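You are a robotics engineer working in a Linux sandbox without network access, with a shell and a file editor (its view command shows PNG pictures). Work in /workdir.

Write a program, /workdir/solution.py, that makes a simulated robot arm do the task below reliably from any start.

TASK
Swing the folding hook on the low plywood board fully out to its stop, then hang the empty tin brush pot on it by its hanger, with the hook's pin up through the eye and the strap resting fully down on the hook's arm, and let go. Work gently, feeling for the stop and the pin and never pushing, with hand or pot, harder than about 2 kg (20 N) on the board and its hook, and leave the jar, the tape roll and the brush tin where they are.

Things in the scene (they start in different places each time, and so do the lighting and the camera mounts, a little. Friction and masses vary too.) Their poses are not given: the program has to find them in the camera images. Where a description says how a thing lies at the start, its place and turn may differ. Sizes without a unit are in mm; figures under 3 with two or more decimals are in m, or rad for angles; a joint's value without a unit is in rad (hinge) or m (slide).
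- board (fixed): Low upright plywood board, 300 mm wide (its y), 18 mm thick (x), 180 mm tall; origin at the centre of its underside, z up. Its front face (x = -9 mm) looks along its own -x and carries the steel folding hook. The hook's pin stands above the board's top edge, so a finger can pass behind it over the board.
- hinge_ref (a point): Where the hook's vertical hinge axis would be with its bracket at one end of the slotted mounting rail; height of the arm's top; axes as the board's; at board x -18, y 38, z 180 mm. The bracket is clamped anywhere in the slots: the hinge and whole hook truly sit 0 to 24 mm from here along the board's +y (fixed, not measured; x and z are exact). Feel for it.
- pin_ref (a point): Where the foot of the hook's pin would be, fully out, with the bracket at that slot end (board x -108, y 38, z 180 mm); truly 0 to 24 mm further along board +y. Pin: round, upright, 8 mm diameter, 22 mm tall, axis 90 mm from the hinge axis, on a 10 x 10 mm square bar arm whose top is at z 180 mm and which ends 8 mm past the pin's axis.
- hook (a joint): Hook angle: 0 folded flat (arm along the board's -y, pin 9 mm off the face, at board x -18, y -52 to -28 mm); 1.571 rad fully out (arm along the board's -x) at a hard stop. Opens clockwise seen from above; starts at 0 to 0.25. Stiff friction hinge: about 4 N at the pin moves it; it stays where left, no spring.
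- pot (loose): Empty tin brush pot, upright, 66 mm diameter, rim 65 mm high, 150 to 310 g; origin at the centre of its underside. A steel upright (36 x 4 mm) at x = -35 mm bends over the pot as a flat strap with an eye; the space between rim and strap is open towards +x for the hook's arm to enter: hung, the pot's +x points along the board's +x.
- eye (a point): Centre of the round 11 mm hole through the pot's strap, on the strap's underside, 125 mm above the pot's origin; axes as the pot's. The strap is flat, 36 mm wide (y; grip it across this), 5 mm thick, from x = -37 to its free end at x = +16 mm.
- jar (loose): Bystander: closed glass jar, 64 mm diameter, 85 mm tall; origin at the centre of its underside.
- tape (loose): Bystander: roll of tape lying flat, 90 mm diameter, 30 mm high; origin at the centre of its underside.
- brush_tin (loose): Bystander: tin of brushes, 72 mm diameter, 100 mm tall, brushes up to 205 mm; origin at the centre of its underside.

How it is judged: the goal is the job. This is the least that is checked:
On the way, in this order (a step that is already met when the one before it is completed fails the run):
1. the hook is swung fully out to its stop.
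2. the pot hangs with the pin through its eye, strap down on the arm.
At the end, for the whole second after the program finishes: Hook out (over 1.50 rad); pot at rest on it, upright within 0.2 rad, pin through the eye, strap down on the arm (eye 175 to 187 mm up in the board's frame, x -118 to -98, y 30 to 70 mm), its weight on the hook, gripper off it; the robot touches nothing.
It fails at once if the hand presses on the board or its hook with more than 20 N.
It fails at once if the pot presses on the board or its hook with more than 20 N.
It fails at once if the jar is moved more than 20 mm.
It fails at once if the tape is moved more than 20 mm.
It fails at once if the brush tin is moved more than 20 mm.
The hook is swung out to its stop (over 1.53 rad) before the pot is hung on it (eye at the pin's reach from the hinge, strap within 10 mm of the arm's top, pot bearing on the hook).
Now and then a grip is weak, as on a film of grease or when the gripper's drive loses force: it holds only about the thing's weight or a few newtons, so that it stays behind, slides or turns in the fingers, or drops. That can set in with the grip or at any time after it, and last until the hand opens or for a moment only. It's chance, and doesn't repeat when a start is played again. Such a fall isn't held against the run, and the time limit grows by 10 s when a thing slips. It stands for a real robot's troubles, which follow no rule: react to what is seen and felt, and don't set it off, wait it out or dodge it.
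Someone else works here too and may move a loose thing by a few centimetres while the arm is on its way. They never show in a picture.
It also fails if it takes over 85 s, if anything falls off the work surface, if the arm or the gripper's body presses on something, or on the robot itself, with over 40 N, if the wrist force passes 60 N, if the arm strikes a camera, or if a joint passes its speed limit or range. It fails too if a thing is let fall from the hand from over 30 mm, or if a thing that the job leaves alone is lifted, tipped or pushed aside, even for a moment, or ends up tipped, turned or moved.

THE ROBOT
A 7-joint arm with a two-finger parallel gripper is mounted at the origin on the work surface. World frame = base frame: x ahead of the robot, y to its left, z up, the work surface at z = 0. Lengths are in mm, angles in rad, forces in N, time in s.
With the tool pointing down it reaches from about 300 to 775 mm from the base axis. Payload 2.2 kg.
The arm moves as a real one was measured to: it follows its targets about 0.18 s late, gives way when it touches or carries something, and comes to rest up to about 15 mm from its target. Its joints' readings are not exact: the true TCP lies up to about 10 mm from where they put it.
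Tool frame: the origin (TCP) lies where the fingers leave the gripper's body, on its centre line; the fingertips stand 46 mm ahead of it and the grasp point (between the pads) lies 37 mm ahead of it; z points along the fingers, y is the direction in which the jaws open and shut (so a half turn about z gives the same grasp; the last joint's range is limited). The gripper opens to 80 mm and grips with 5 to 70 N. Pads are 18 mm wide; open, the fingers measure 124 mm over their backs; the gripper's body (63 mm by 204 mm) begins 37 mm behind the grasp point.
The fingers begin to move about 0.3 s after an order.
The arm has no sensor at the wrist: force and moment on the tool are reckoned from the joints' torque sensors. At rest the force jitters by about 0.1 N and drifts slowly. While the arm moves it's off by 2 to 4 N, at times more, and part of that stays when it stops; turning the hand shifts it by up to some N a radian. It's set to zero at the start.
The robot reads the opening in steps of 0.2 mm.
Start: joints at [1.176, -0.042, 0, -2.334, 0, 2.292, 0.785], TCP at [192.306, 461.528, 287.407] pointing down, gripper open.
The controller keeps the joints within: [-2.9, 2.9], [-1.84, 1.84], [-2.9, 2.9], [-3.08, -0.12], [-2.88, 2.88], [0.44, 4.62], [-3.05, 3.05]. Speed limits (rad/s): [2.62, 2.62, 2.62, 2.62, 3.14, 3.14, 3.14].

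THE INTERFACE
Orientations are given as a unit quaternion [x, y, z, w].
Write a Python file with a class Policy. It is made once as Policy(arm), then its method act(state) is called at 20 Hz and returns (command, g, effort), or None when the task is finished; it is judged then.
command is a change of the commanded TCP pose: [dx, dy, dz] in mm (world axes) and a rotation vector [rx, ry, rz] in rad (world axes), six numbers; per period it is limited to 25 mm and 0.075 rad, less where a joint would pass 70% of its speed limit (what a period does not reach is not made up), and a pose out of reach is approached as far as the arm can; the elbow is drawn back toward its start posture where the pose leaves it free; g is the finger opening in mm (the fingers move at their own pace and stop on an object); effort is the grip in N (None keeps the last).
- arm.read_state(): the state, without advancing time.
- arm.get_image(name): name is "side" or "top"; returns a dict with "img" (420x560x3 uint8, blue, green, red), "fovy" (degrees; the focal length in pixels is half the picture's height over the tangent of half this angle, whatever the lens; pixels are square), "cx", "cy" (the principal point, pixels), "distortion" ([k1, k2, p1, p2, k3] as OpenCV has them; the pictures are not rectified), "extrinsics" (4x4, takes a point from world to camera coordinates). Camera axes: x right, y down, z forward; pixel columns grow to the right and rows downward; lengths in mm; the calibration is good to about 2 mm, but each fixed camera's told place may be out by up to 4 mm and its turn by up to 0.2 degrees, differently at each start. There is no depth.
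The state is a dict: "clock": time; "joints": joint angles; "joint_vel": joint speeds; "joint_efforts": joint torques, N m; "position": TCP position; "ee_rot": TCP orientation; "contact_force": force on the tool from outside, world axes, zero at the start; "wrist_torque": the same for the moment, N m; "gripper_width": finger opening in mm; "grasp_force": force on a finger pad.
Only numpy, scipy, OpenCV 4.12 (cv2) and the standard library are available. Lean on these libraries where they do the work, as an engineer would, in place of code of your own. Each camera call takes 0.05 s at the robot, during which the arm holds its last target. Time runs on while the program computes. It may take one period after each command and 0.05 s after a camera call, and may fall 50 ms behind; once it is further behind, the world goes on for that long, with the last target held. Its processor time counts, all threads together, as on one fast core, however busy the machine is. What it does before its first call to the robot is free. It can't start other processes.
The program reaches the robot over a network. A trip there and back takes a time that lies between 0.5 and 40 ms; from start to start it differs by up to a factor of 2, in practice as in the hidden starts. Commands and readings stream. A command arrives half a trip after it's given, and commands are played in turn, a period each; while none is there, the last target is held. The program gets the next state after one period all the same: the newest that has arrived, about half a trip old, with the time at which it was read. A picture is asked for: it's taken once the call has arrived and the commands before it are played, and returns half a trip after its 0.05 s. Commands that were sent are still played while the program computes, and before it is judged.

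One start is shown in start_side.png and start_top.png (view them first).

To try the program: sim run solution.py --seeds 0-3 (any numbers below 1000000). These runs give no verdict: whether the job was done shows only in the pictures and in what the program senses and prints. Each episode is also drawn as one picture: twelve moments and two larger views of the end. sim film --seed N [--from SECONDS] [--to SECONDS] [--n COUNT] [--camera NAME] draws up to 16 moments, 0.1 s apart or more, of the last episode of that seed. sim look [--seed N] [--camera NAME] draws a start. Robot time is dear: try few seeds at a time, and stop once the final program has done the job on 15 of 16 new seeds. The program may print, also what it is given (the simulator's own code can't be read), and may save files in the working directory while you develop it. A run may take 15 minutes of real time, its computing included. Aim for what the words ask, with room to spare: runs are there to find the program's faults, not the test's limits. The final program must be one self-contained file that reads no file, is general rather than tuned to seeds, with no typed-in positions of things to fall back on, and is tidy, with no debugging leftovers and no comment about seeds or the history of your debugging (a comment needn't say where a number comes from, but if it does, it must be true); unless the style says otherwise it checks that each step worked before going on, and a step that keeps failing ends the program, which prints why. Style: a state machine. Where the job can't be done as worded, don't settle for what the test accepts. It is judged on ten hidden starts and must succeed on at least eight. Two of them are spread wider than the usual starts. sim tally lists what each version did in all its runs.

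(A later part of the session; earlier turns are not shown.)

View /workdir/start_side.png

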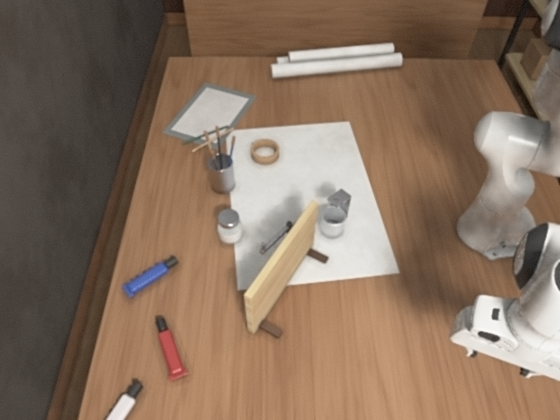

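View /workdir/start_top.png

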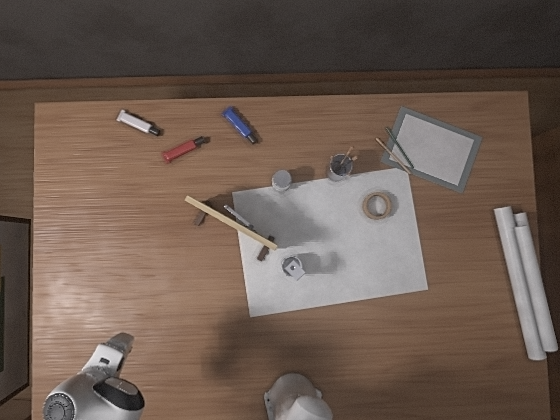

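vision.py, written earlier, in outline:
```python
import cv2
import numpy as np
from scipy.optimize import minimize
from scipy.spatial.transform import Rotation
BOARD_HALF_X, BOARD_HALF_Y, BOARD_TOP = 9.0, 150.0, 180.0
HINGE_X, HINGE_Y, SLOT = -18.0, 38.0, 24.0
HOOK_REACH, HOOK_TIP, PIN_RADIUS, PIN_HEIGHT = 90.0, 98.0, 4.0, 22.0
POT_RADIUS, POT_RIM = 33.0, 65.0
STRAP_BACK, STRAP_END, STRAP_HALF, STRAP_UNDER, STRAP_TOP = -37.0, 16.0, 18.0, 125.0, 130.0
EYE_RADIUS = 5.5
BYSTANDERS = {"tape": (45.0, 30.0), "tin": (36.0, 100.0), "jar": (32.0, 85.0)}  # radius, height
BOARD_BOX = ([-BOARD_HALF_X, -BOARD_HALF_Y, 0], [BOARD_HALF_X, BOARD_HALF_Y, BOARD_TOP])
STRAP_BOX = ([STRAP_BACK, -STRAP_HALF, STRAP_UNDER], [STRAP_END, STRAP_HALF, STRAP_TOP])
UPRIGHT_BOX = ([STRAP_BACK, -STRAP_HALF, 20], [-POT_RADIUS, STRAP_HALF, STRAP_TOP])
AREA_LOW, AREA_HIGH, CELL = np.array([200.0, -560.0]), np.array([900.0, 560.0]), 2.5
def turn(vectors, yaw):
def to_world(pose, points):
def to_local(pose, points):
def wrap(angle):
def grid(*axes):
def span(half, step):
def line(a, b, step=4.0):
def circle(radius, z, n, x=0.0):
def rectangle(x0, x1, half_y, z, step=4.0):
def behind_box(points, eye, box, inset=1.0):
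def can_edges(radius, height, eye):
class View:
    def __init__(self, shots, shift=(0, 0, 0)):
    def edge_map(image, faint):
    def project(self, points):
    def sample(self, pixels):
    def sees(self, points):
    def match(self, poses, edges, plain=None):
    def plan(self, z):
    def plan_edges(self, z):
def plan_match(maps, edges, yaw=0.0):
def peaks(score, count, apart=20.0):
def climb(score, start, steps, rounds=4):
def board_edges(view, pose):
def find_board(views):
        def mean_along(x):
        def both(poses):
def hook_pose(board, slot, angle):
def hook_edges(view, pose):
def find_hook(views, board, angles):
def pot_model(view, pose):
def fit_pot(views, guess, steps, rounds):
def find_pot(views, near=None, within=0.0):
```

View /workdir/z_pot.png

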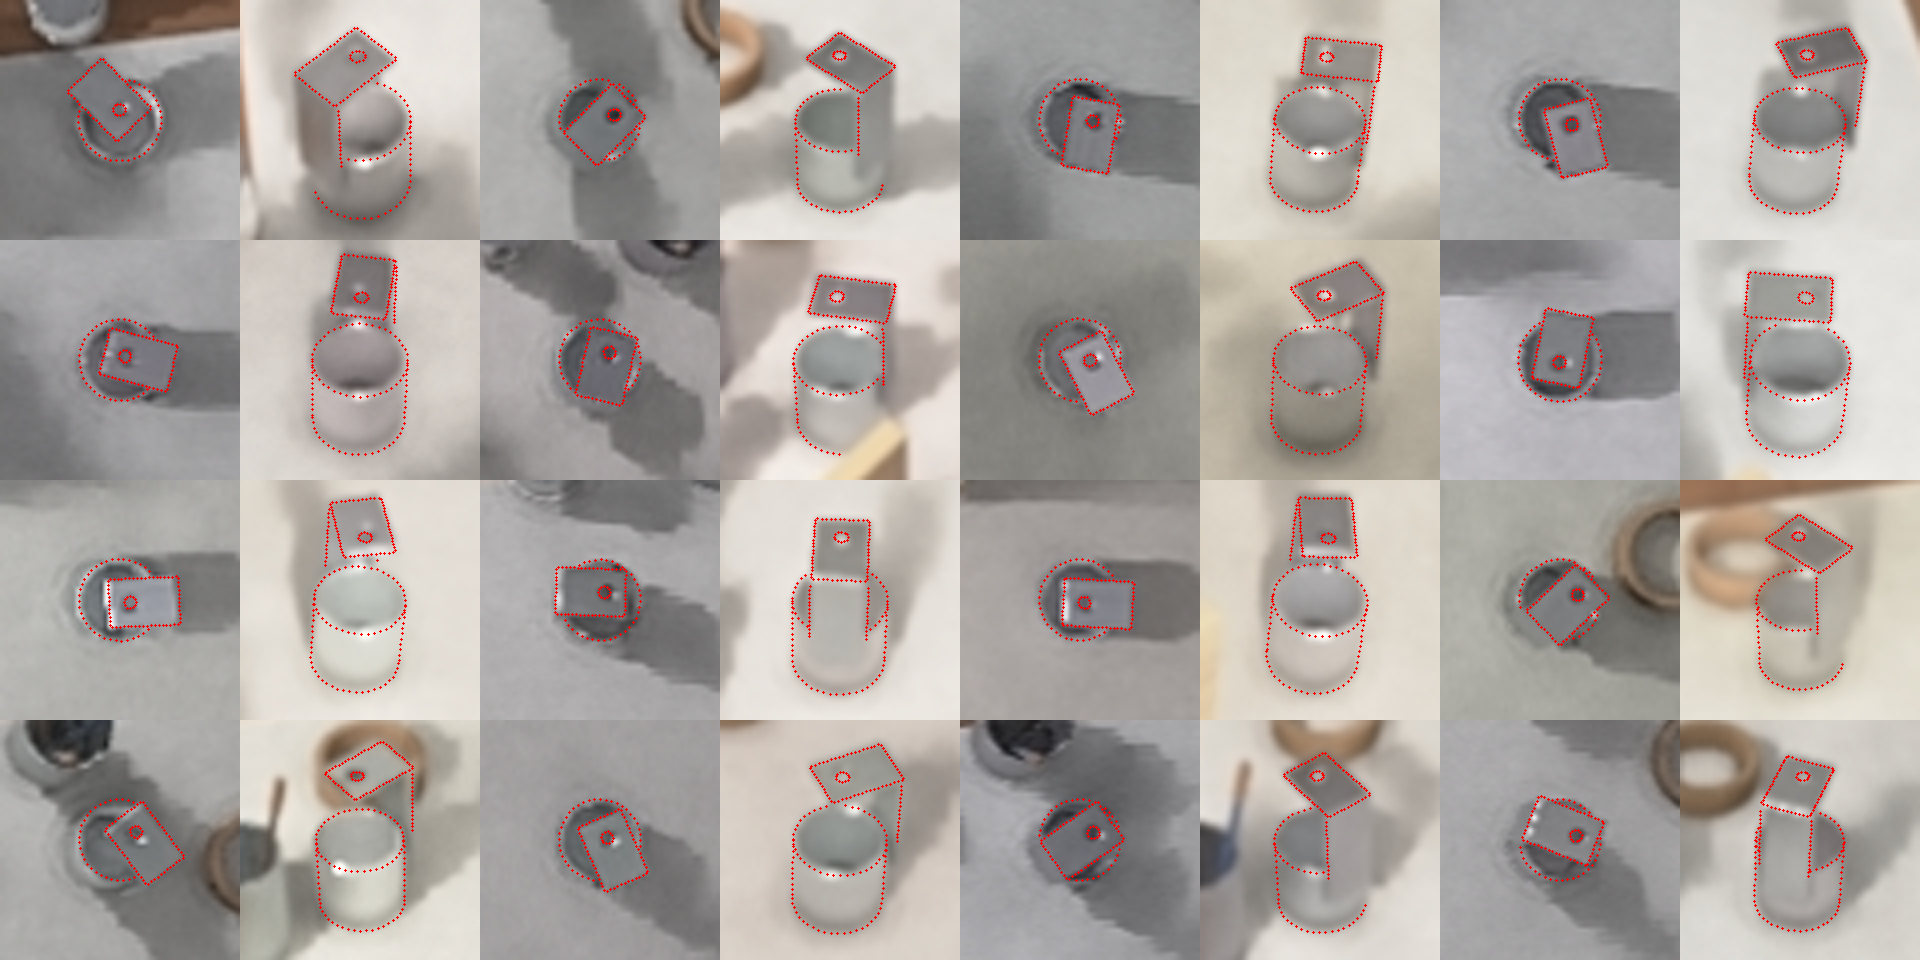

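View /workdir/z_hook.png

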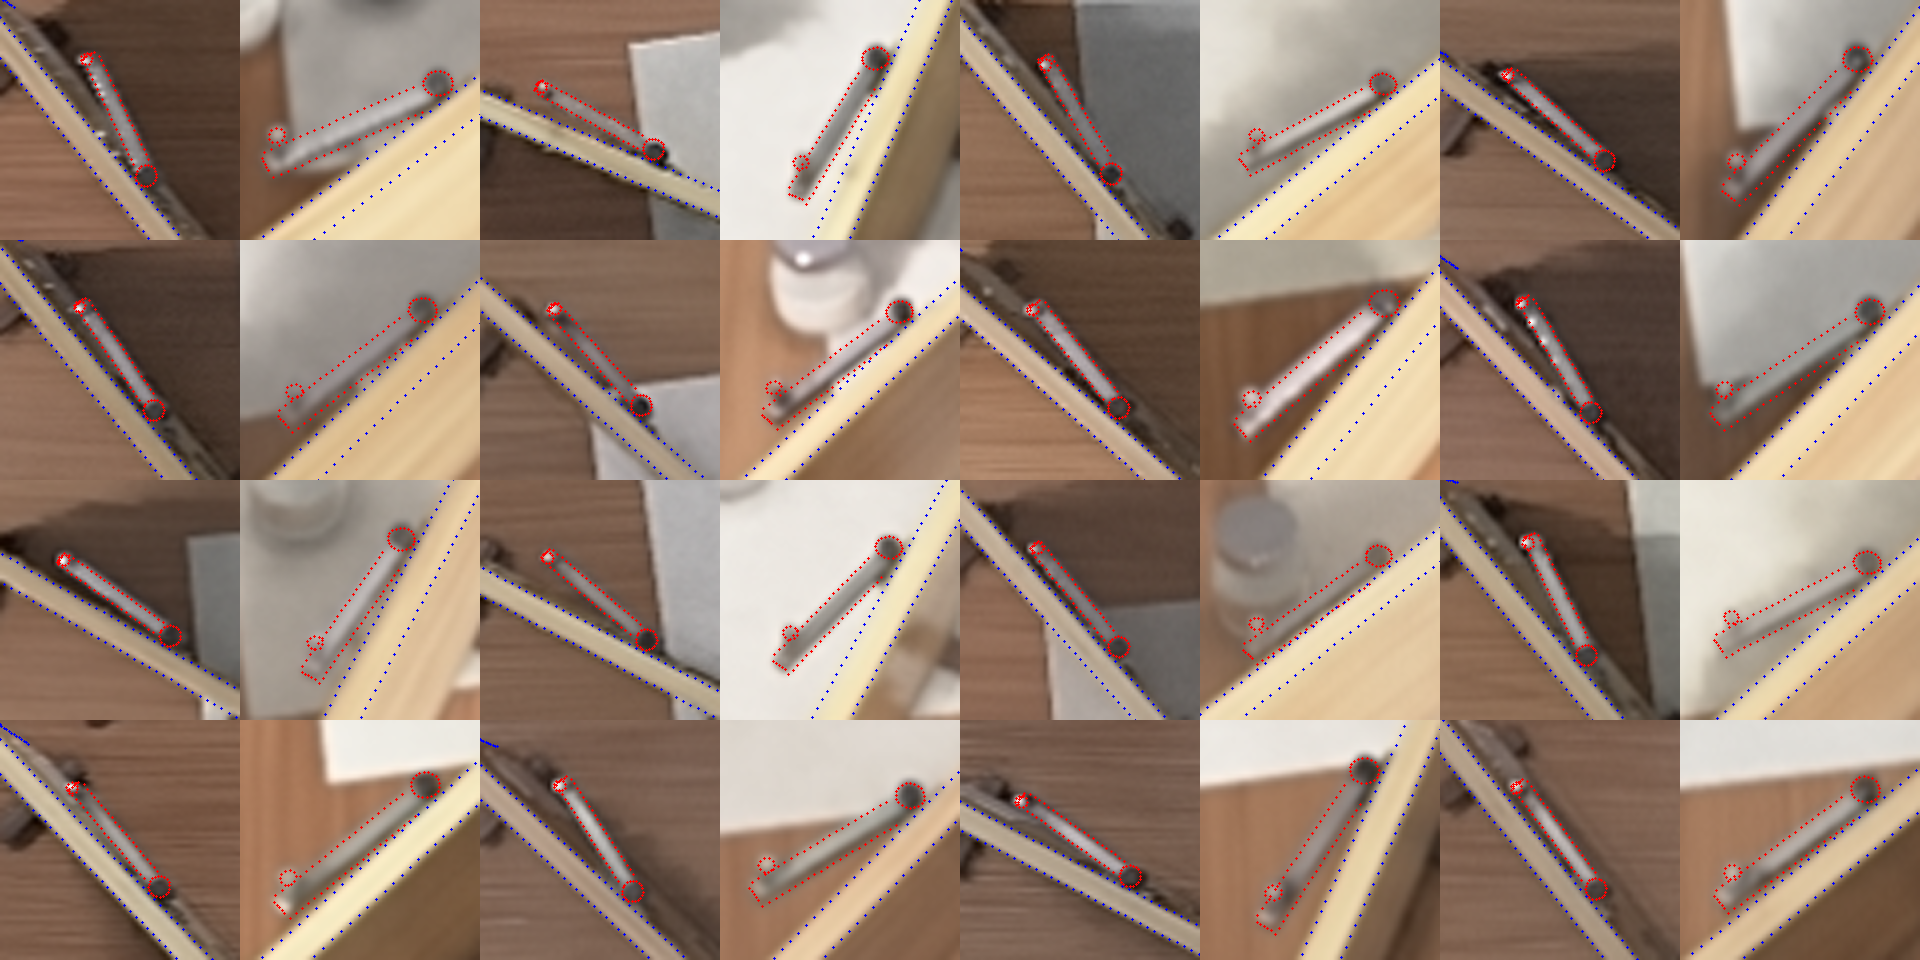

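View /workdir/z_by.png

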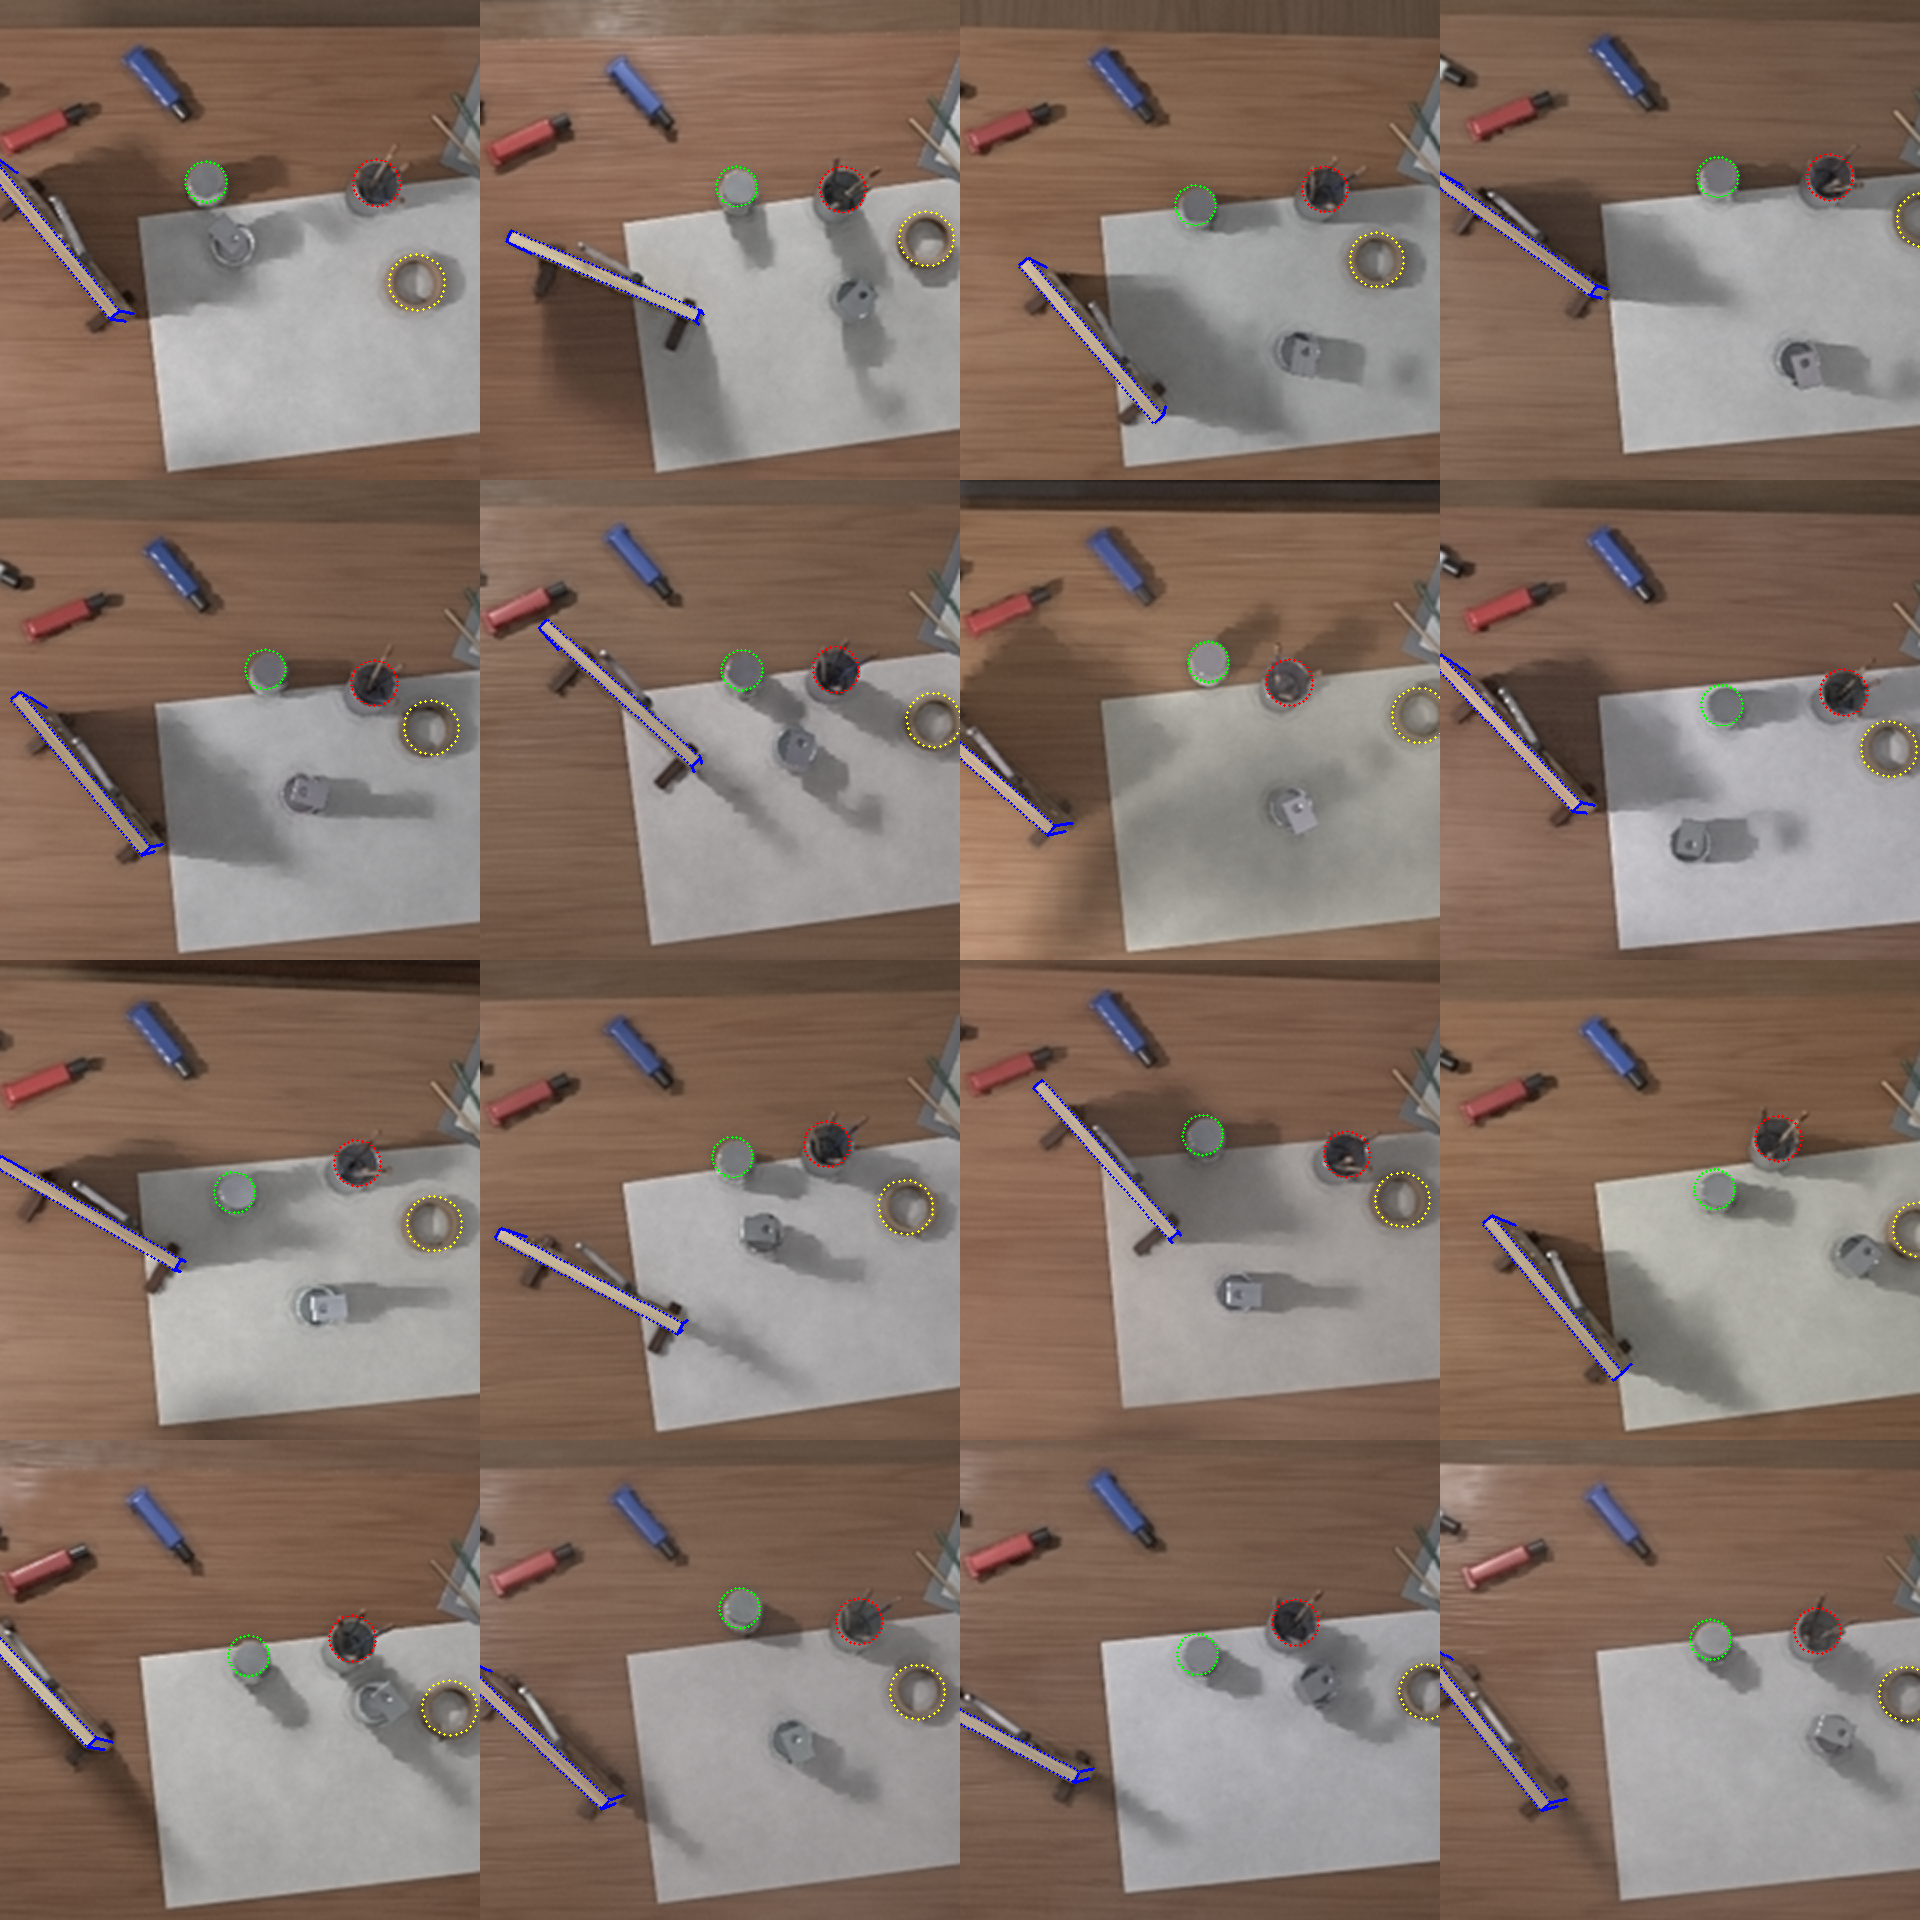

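```bash
cd /workdir; mkdir -p logs; cat > exp1_body.py <<'E'
import pickle
def down(yaw): return Rotation.from_euler('z',yaw)*Rotation.from_euler('x',np.pi)
class Policy:
    def __init__(s,arm):
        s.arm=arm; s.g=s.run(); s.log=[]; s.tag=''; s.grip=0; s.eff=20; s.p=None
    def act(s,st):
        s.st=st
        if s.p is None: s.p=st['position'].copy(); s.R=Rotation.from_quat(st['ee_rot'])
        p0,R0=s.p.copy(),s.R
        try: next(s.g)
        except StopIteration:
            pickle.dump((s.b,s.log),open('/workdir/logs/exp1.pkl','wb')); return None
        s.log.append(dict(st,cmd=s.p.copy(),cR=s.R.as_quat(),tag=s.tag,g=s.grip))
        return np.r_[s.p-p0,(s.R*R0.inv()).as_rotvec()],s.grip,s.eff
    def wait(s,t):
        for _ in range(int(t*20)): yield
    def move(s,p,R,T):
        p0,R0=s.p.copy(),s.R; rv=((R or R0)*R0.inv()).as_rotvec(); n=int(T*20)
        for i in range(1,n+1):
            u=.5-.5*np.cos(np.pi*i/n); s.p=p0+u*(p-p0); s.R=Rotation.from_rotvec(u*rv)*R0; yield
    def push(s,d,v,dist,F):
        f0=s.st['contact_force'].copy()
        for i in range(int(dist/v*20)):
            if -(s.st['contact_force']-f0)@d>F: break
            s.p=s.p+d*v/20; yield
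    def run(s):
        V=[View([s.arm.get_image(n)]) for n in('top','side')]
        bs,bp=find_board(V);b=bp.mean(0)
        for v,p in zip(V,bp): v.eye=v.eye+(b-p)[:3]
        h,f=max([(find_hook(V,b+[0,0,0,f],np.arange(-.02,.32,.02)),f) for f in(0,np.pi)]);b[3]+=f
        s.b=b; print(b,h)
        yield
        X,Y,Z=turn(np.eye(3),b[3])
        s.tag='go'
        yield from s.move(to_world(b,[0,-90,180+46+35]),down(b[3]-np.pi),2.5)
        yield from s.wait(1)
        for nm,d in(('x',X),('y',Y),('z',Z)):
            s.tag='free'+nm
            for sg in(1,-1):
                yield from s.push(sg*d,10,12,99); yield from s.wait(.5)
        s.tag='top'
        yield from s.push(-Z,12,60,8); yield from s.wait(.8)
        print(to_local(b,s.st['position'])-[0,0,46])
        yield from s.push(Z,12,20,99)
        s.tag='go'
        yield from s.move(s.p+X*45,None,.8); yield from s.move(s.p-Z*28,None,.8); yield from s.wait(.5)
        s.tag='back'
        yield from s.push(-X,12,50,8); yield from s.wait(.8)
        print(to_local(b,s.st['position']))
        yield from s.push(X,12,20,99)
        s.tag='go'
        yield from s.move(s.p+Z*40,None,.8);yield from s.wait(.5)
        s.grip=80; yield from s.wait(1.5)
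E
cat vision.py exp1_body.py > exp1.py; sim run exp1.py --seeds 3; ls pics
cat > plot.py <<'E'
import pickle,sys
from vision import *
def plot(series,t,tags,name):
    W,H=1800,230; out=[]
    for nm,y in series:
        y=np.asarray(y,float).reshape(len(t),-1); im=np.full((H,W,3),255,np.uint8); lo,hi=np.nanmin(y),np.nanmax(y)+1e-6
        X=lambda a:50+(a-t[0])/(t[-1]-t[0])*(W-60); Y=lambda a:H-15-(a-lo)/(hi-lo)*(H-35)
        st=10**np.floor(np.log10((hi-lo)/3)); st*= 5 if (hi-lo)/st>20 else 2 if (hi-lo)/st>9 else 1
        for g in np.arange(np.ceil(lo/st)*st,hi,st):
            cv2.line(im,(50,int(Y(g))),(W,int(Y(g))),(220,220,220)); cv2.putText(im,'%g'%round(g,4),(0,int(Y(g))+4),0,.4,(0,0,0))
        for g in np.arange(np.ceil(t[0]),t[-1]):
            cv2.line(im,(int(X(g)),0),(int(X(g)),H),(235,235,235)); cv2.putText(im,'%d'%g,(int(X(g)),H-2),0,.35,(0,0,0))
        for i in range(len(t)):
            if i==0 or tags[i]!=tags[i-1]:
                cv2.line(im,(int(X(t[i])),0),(int(X(t[i])),H),(150,150,150)); cv2.putText(im,tags[i],(int(X(t[i])),24),0,.4,(0,0,0))
        for k in range(y.shape[1]):
            cv2.polylines(im,[np.int32(np.c_[X(t),Y(y[:,k])]*8)],False,[(0,0,255),(0,160,0),(255,0,0),(0,0,0),(200,0,200),(0,160,200),(200,160,0)][k],1,cv2.LINE_AA,3)
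        cv2.putText(im,nm,(60,11),0,.45,(120,0,120)); out.append(im)
    cv2.imwrite(name,np.vstack(out))
if __name__=='__main__':
    b,L=pickle.load(open(sys.argv[1],'rb'))[:2]
    L=[l for l in L if float(sys.argv[2])<=l['clock']<=float(sys.argv[3])]
    A=lambda k:np.array([l[k] for l in L]); t=A('clock')
    P=to_local(b,A('position'))-[0,0,46];C=to_local(b,A('cmd'))-[0,0,46]
    r=(Rotation.from_quat(A('ee_rot'))*Rotation.from_quat(A('cR')).inv()).as_rotvec()
    plot([('x pos,cmd',np.c_[P[:,0],C[:,0]]),('y',np.c_[P[:,1],C[:,1]]),('z tip',np.c_[P[:,2],C[:,2]]),('cmd-pos',np.clip(C-P,-20,20)),('F',turn(A('contact_force'),-b[3])),('T',turn(A('wrist_torque'),-b[3])),('rot err',np.clip(turn(r,-b[3]),-.05,.05)),('grip',np.c_[A('gripper_width'),A('grasp_force')])],t,list(A('tag')),'plot.png')
E
python3 plot.py logs/exp1.pkl 3.5 99
```

View /workdir/plot.png

```text
seed 3: ran (32.95 s, 0.28 s of it while the program computed)
  peaks (forces smoothed over 0.04 s; joint_speed as a share of its limit): {'wrist_N': 8.97, 'joint_speed': 0.3}
  printed:
    [604.58922456 293.04372909   0.           2.548134  ] (np.float64(0.7722713519294702), np.float64(3.0), np.float64(0.12000000000000001))
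    [  1.74946301 -89.2496039  184.5847944 ]
    [  9.81109534 -87.33705475 207.44372859]
seed 3 drawn, picture: /workdir/pics/film_19_3.png
1 run
film_19_3.png
```

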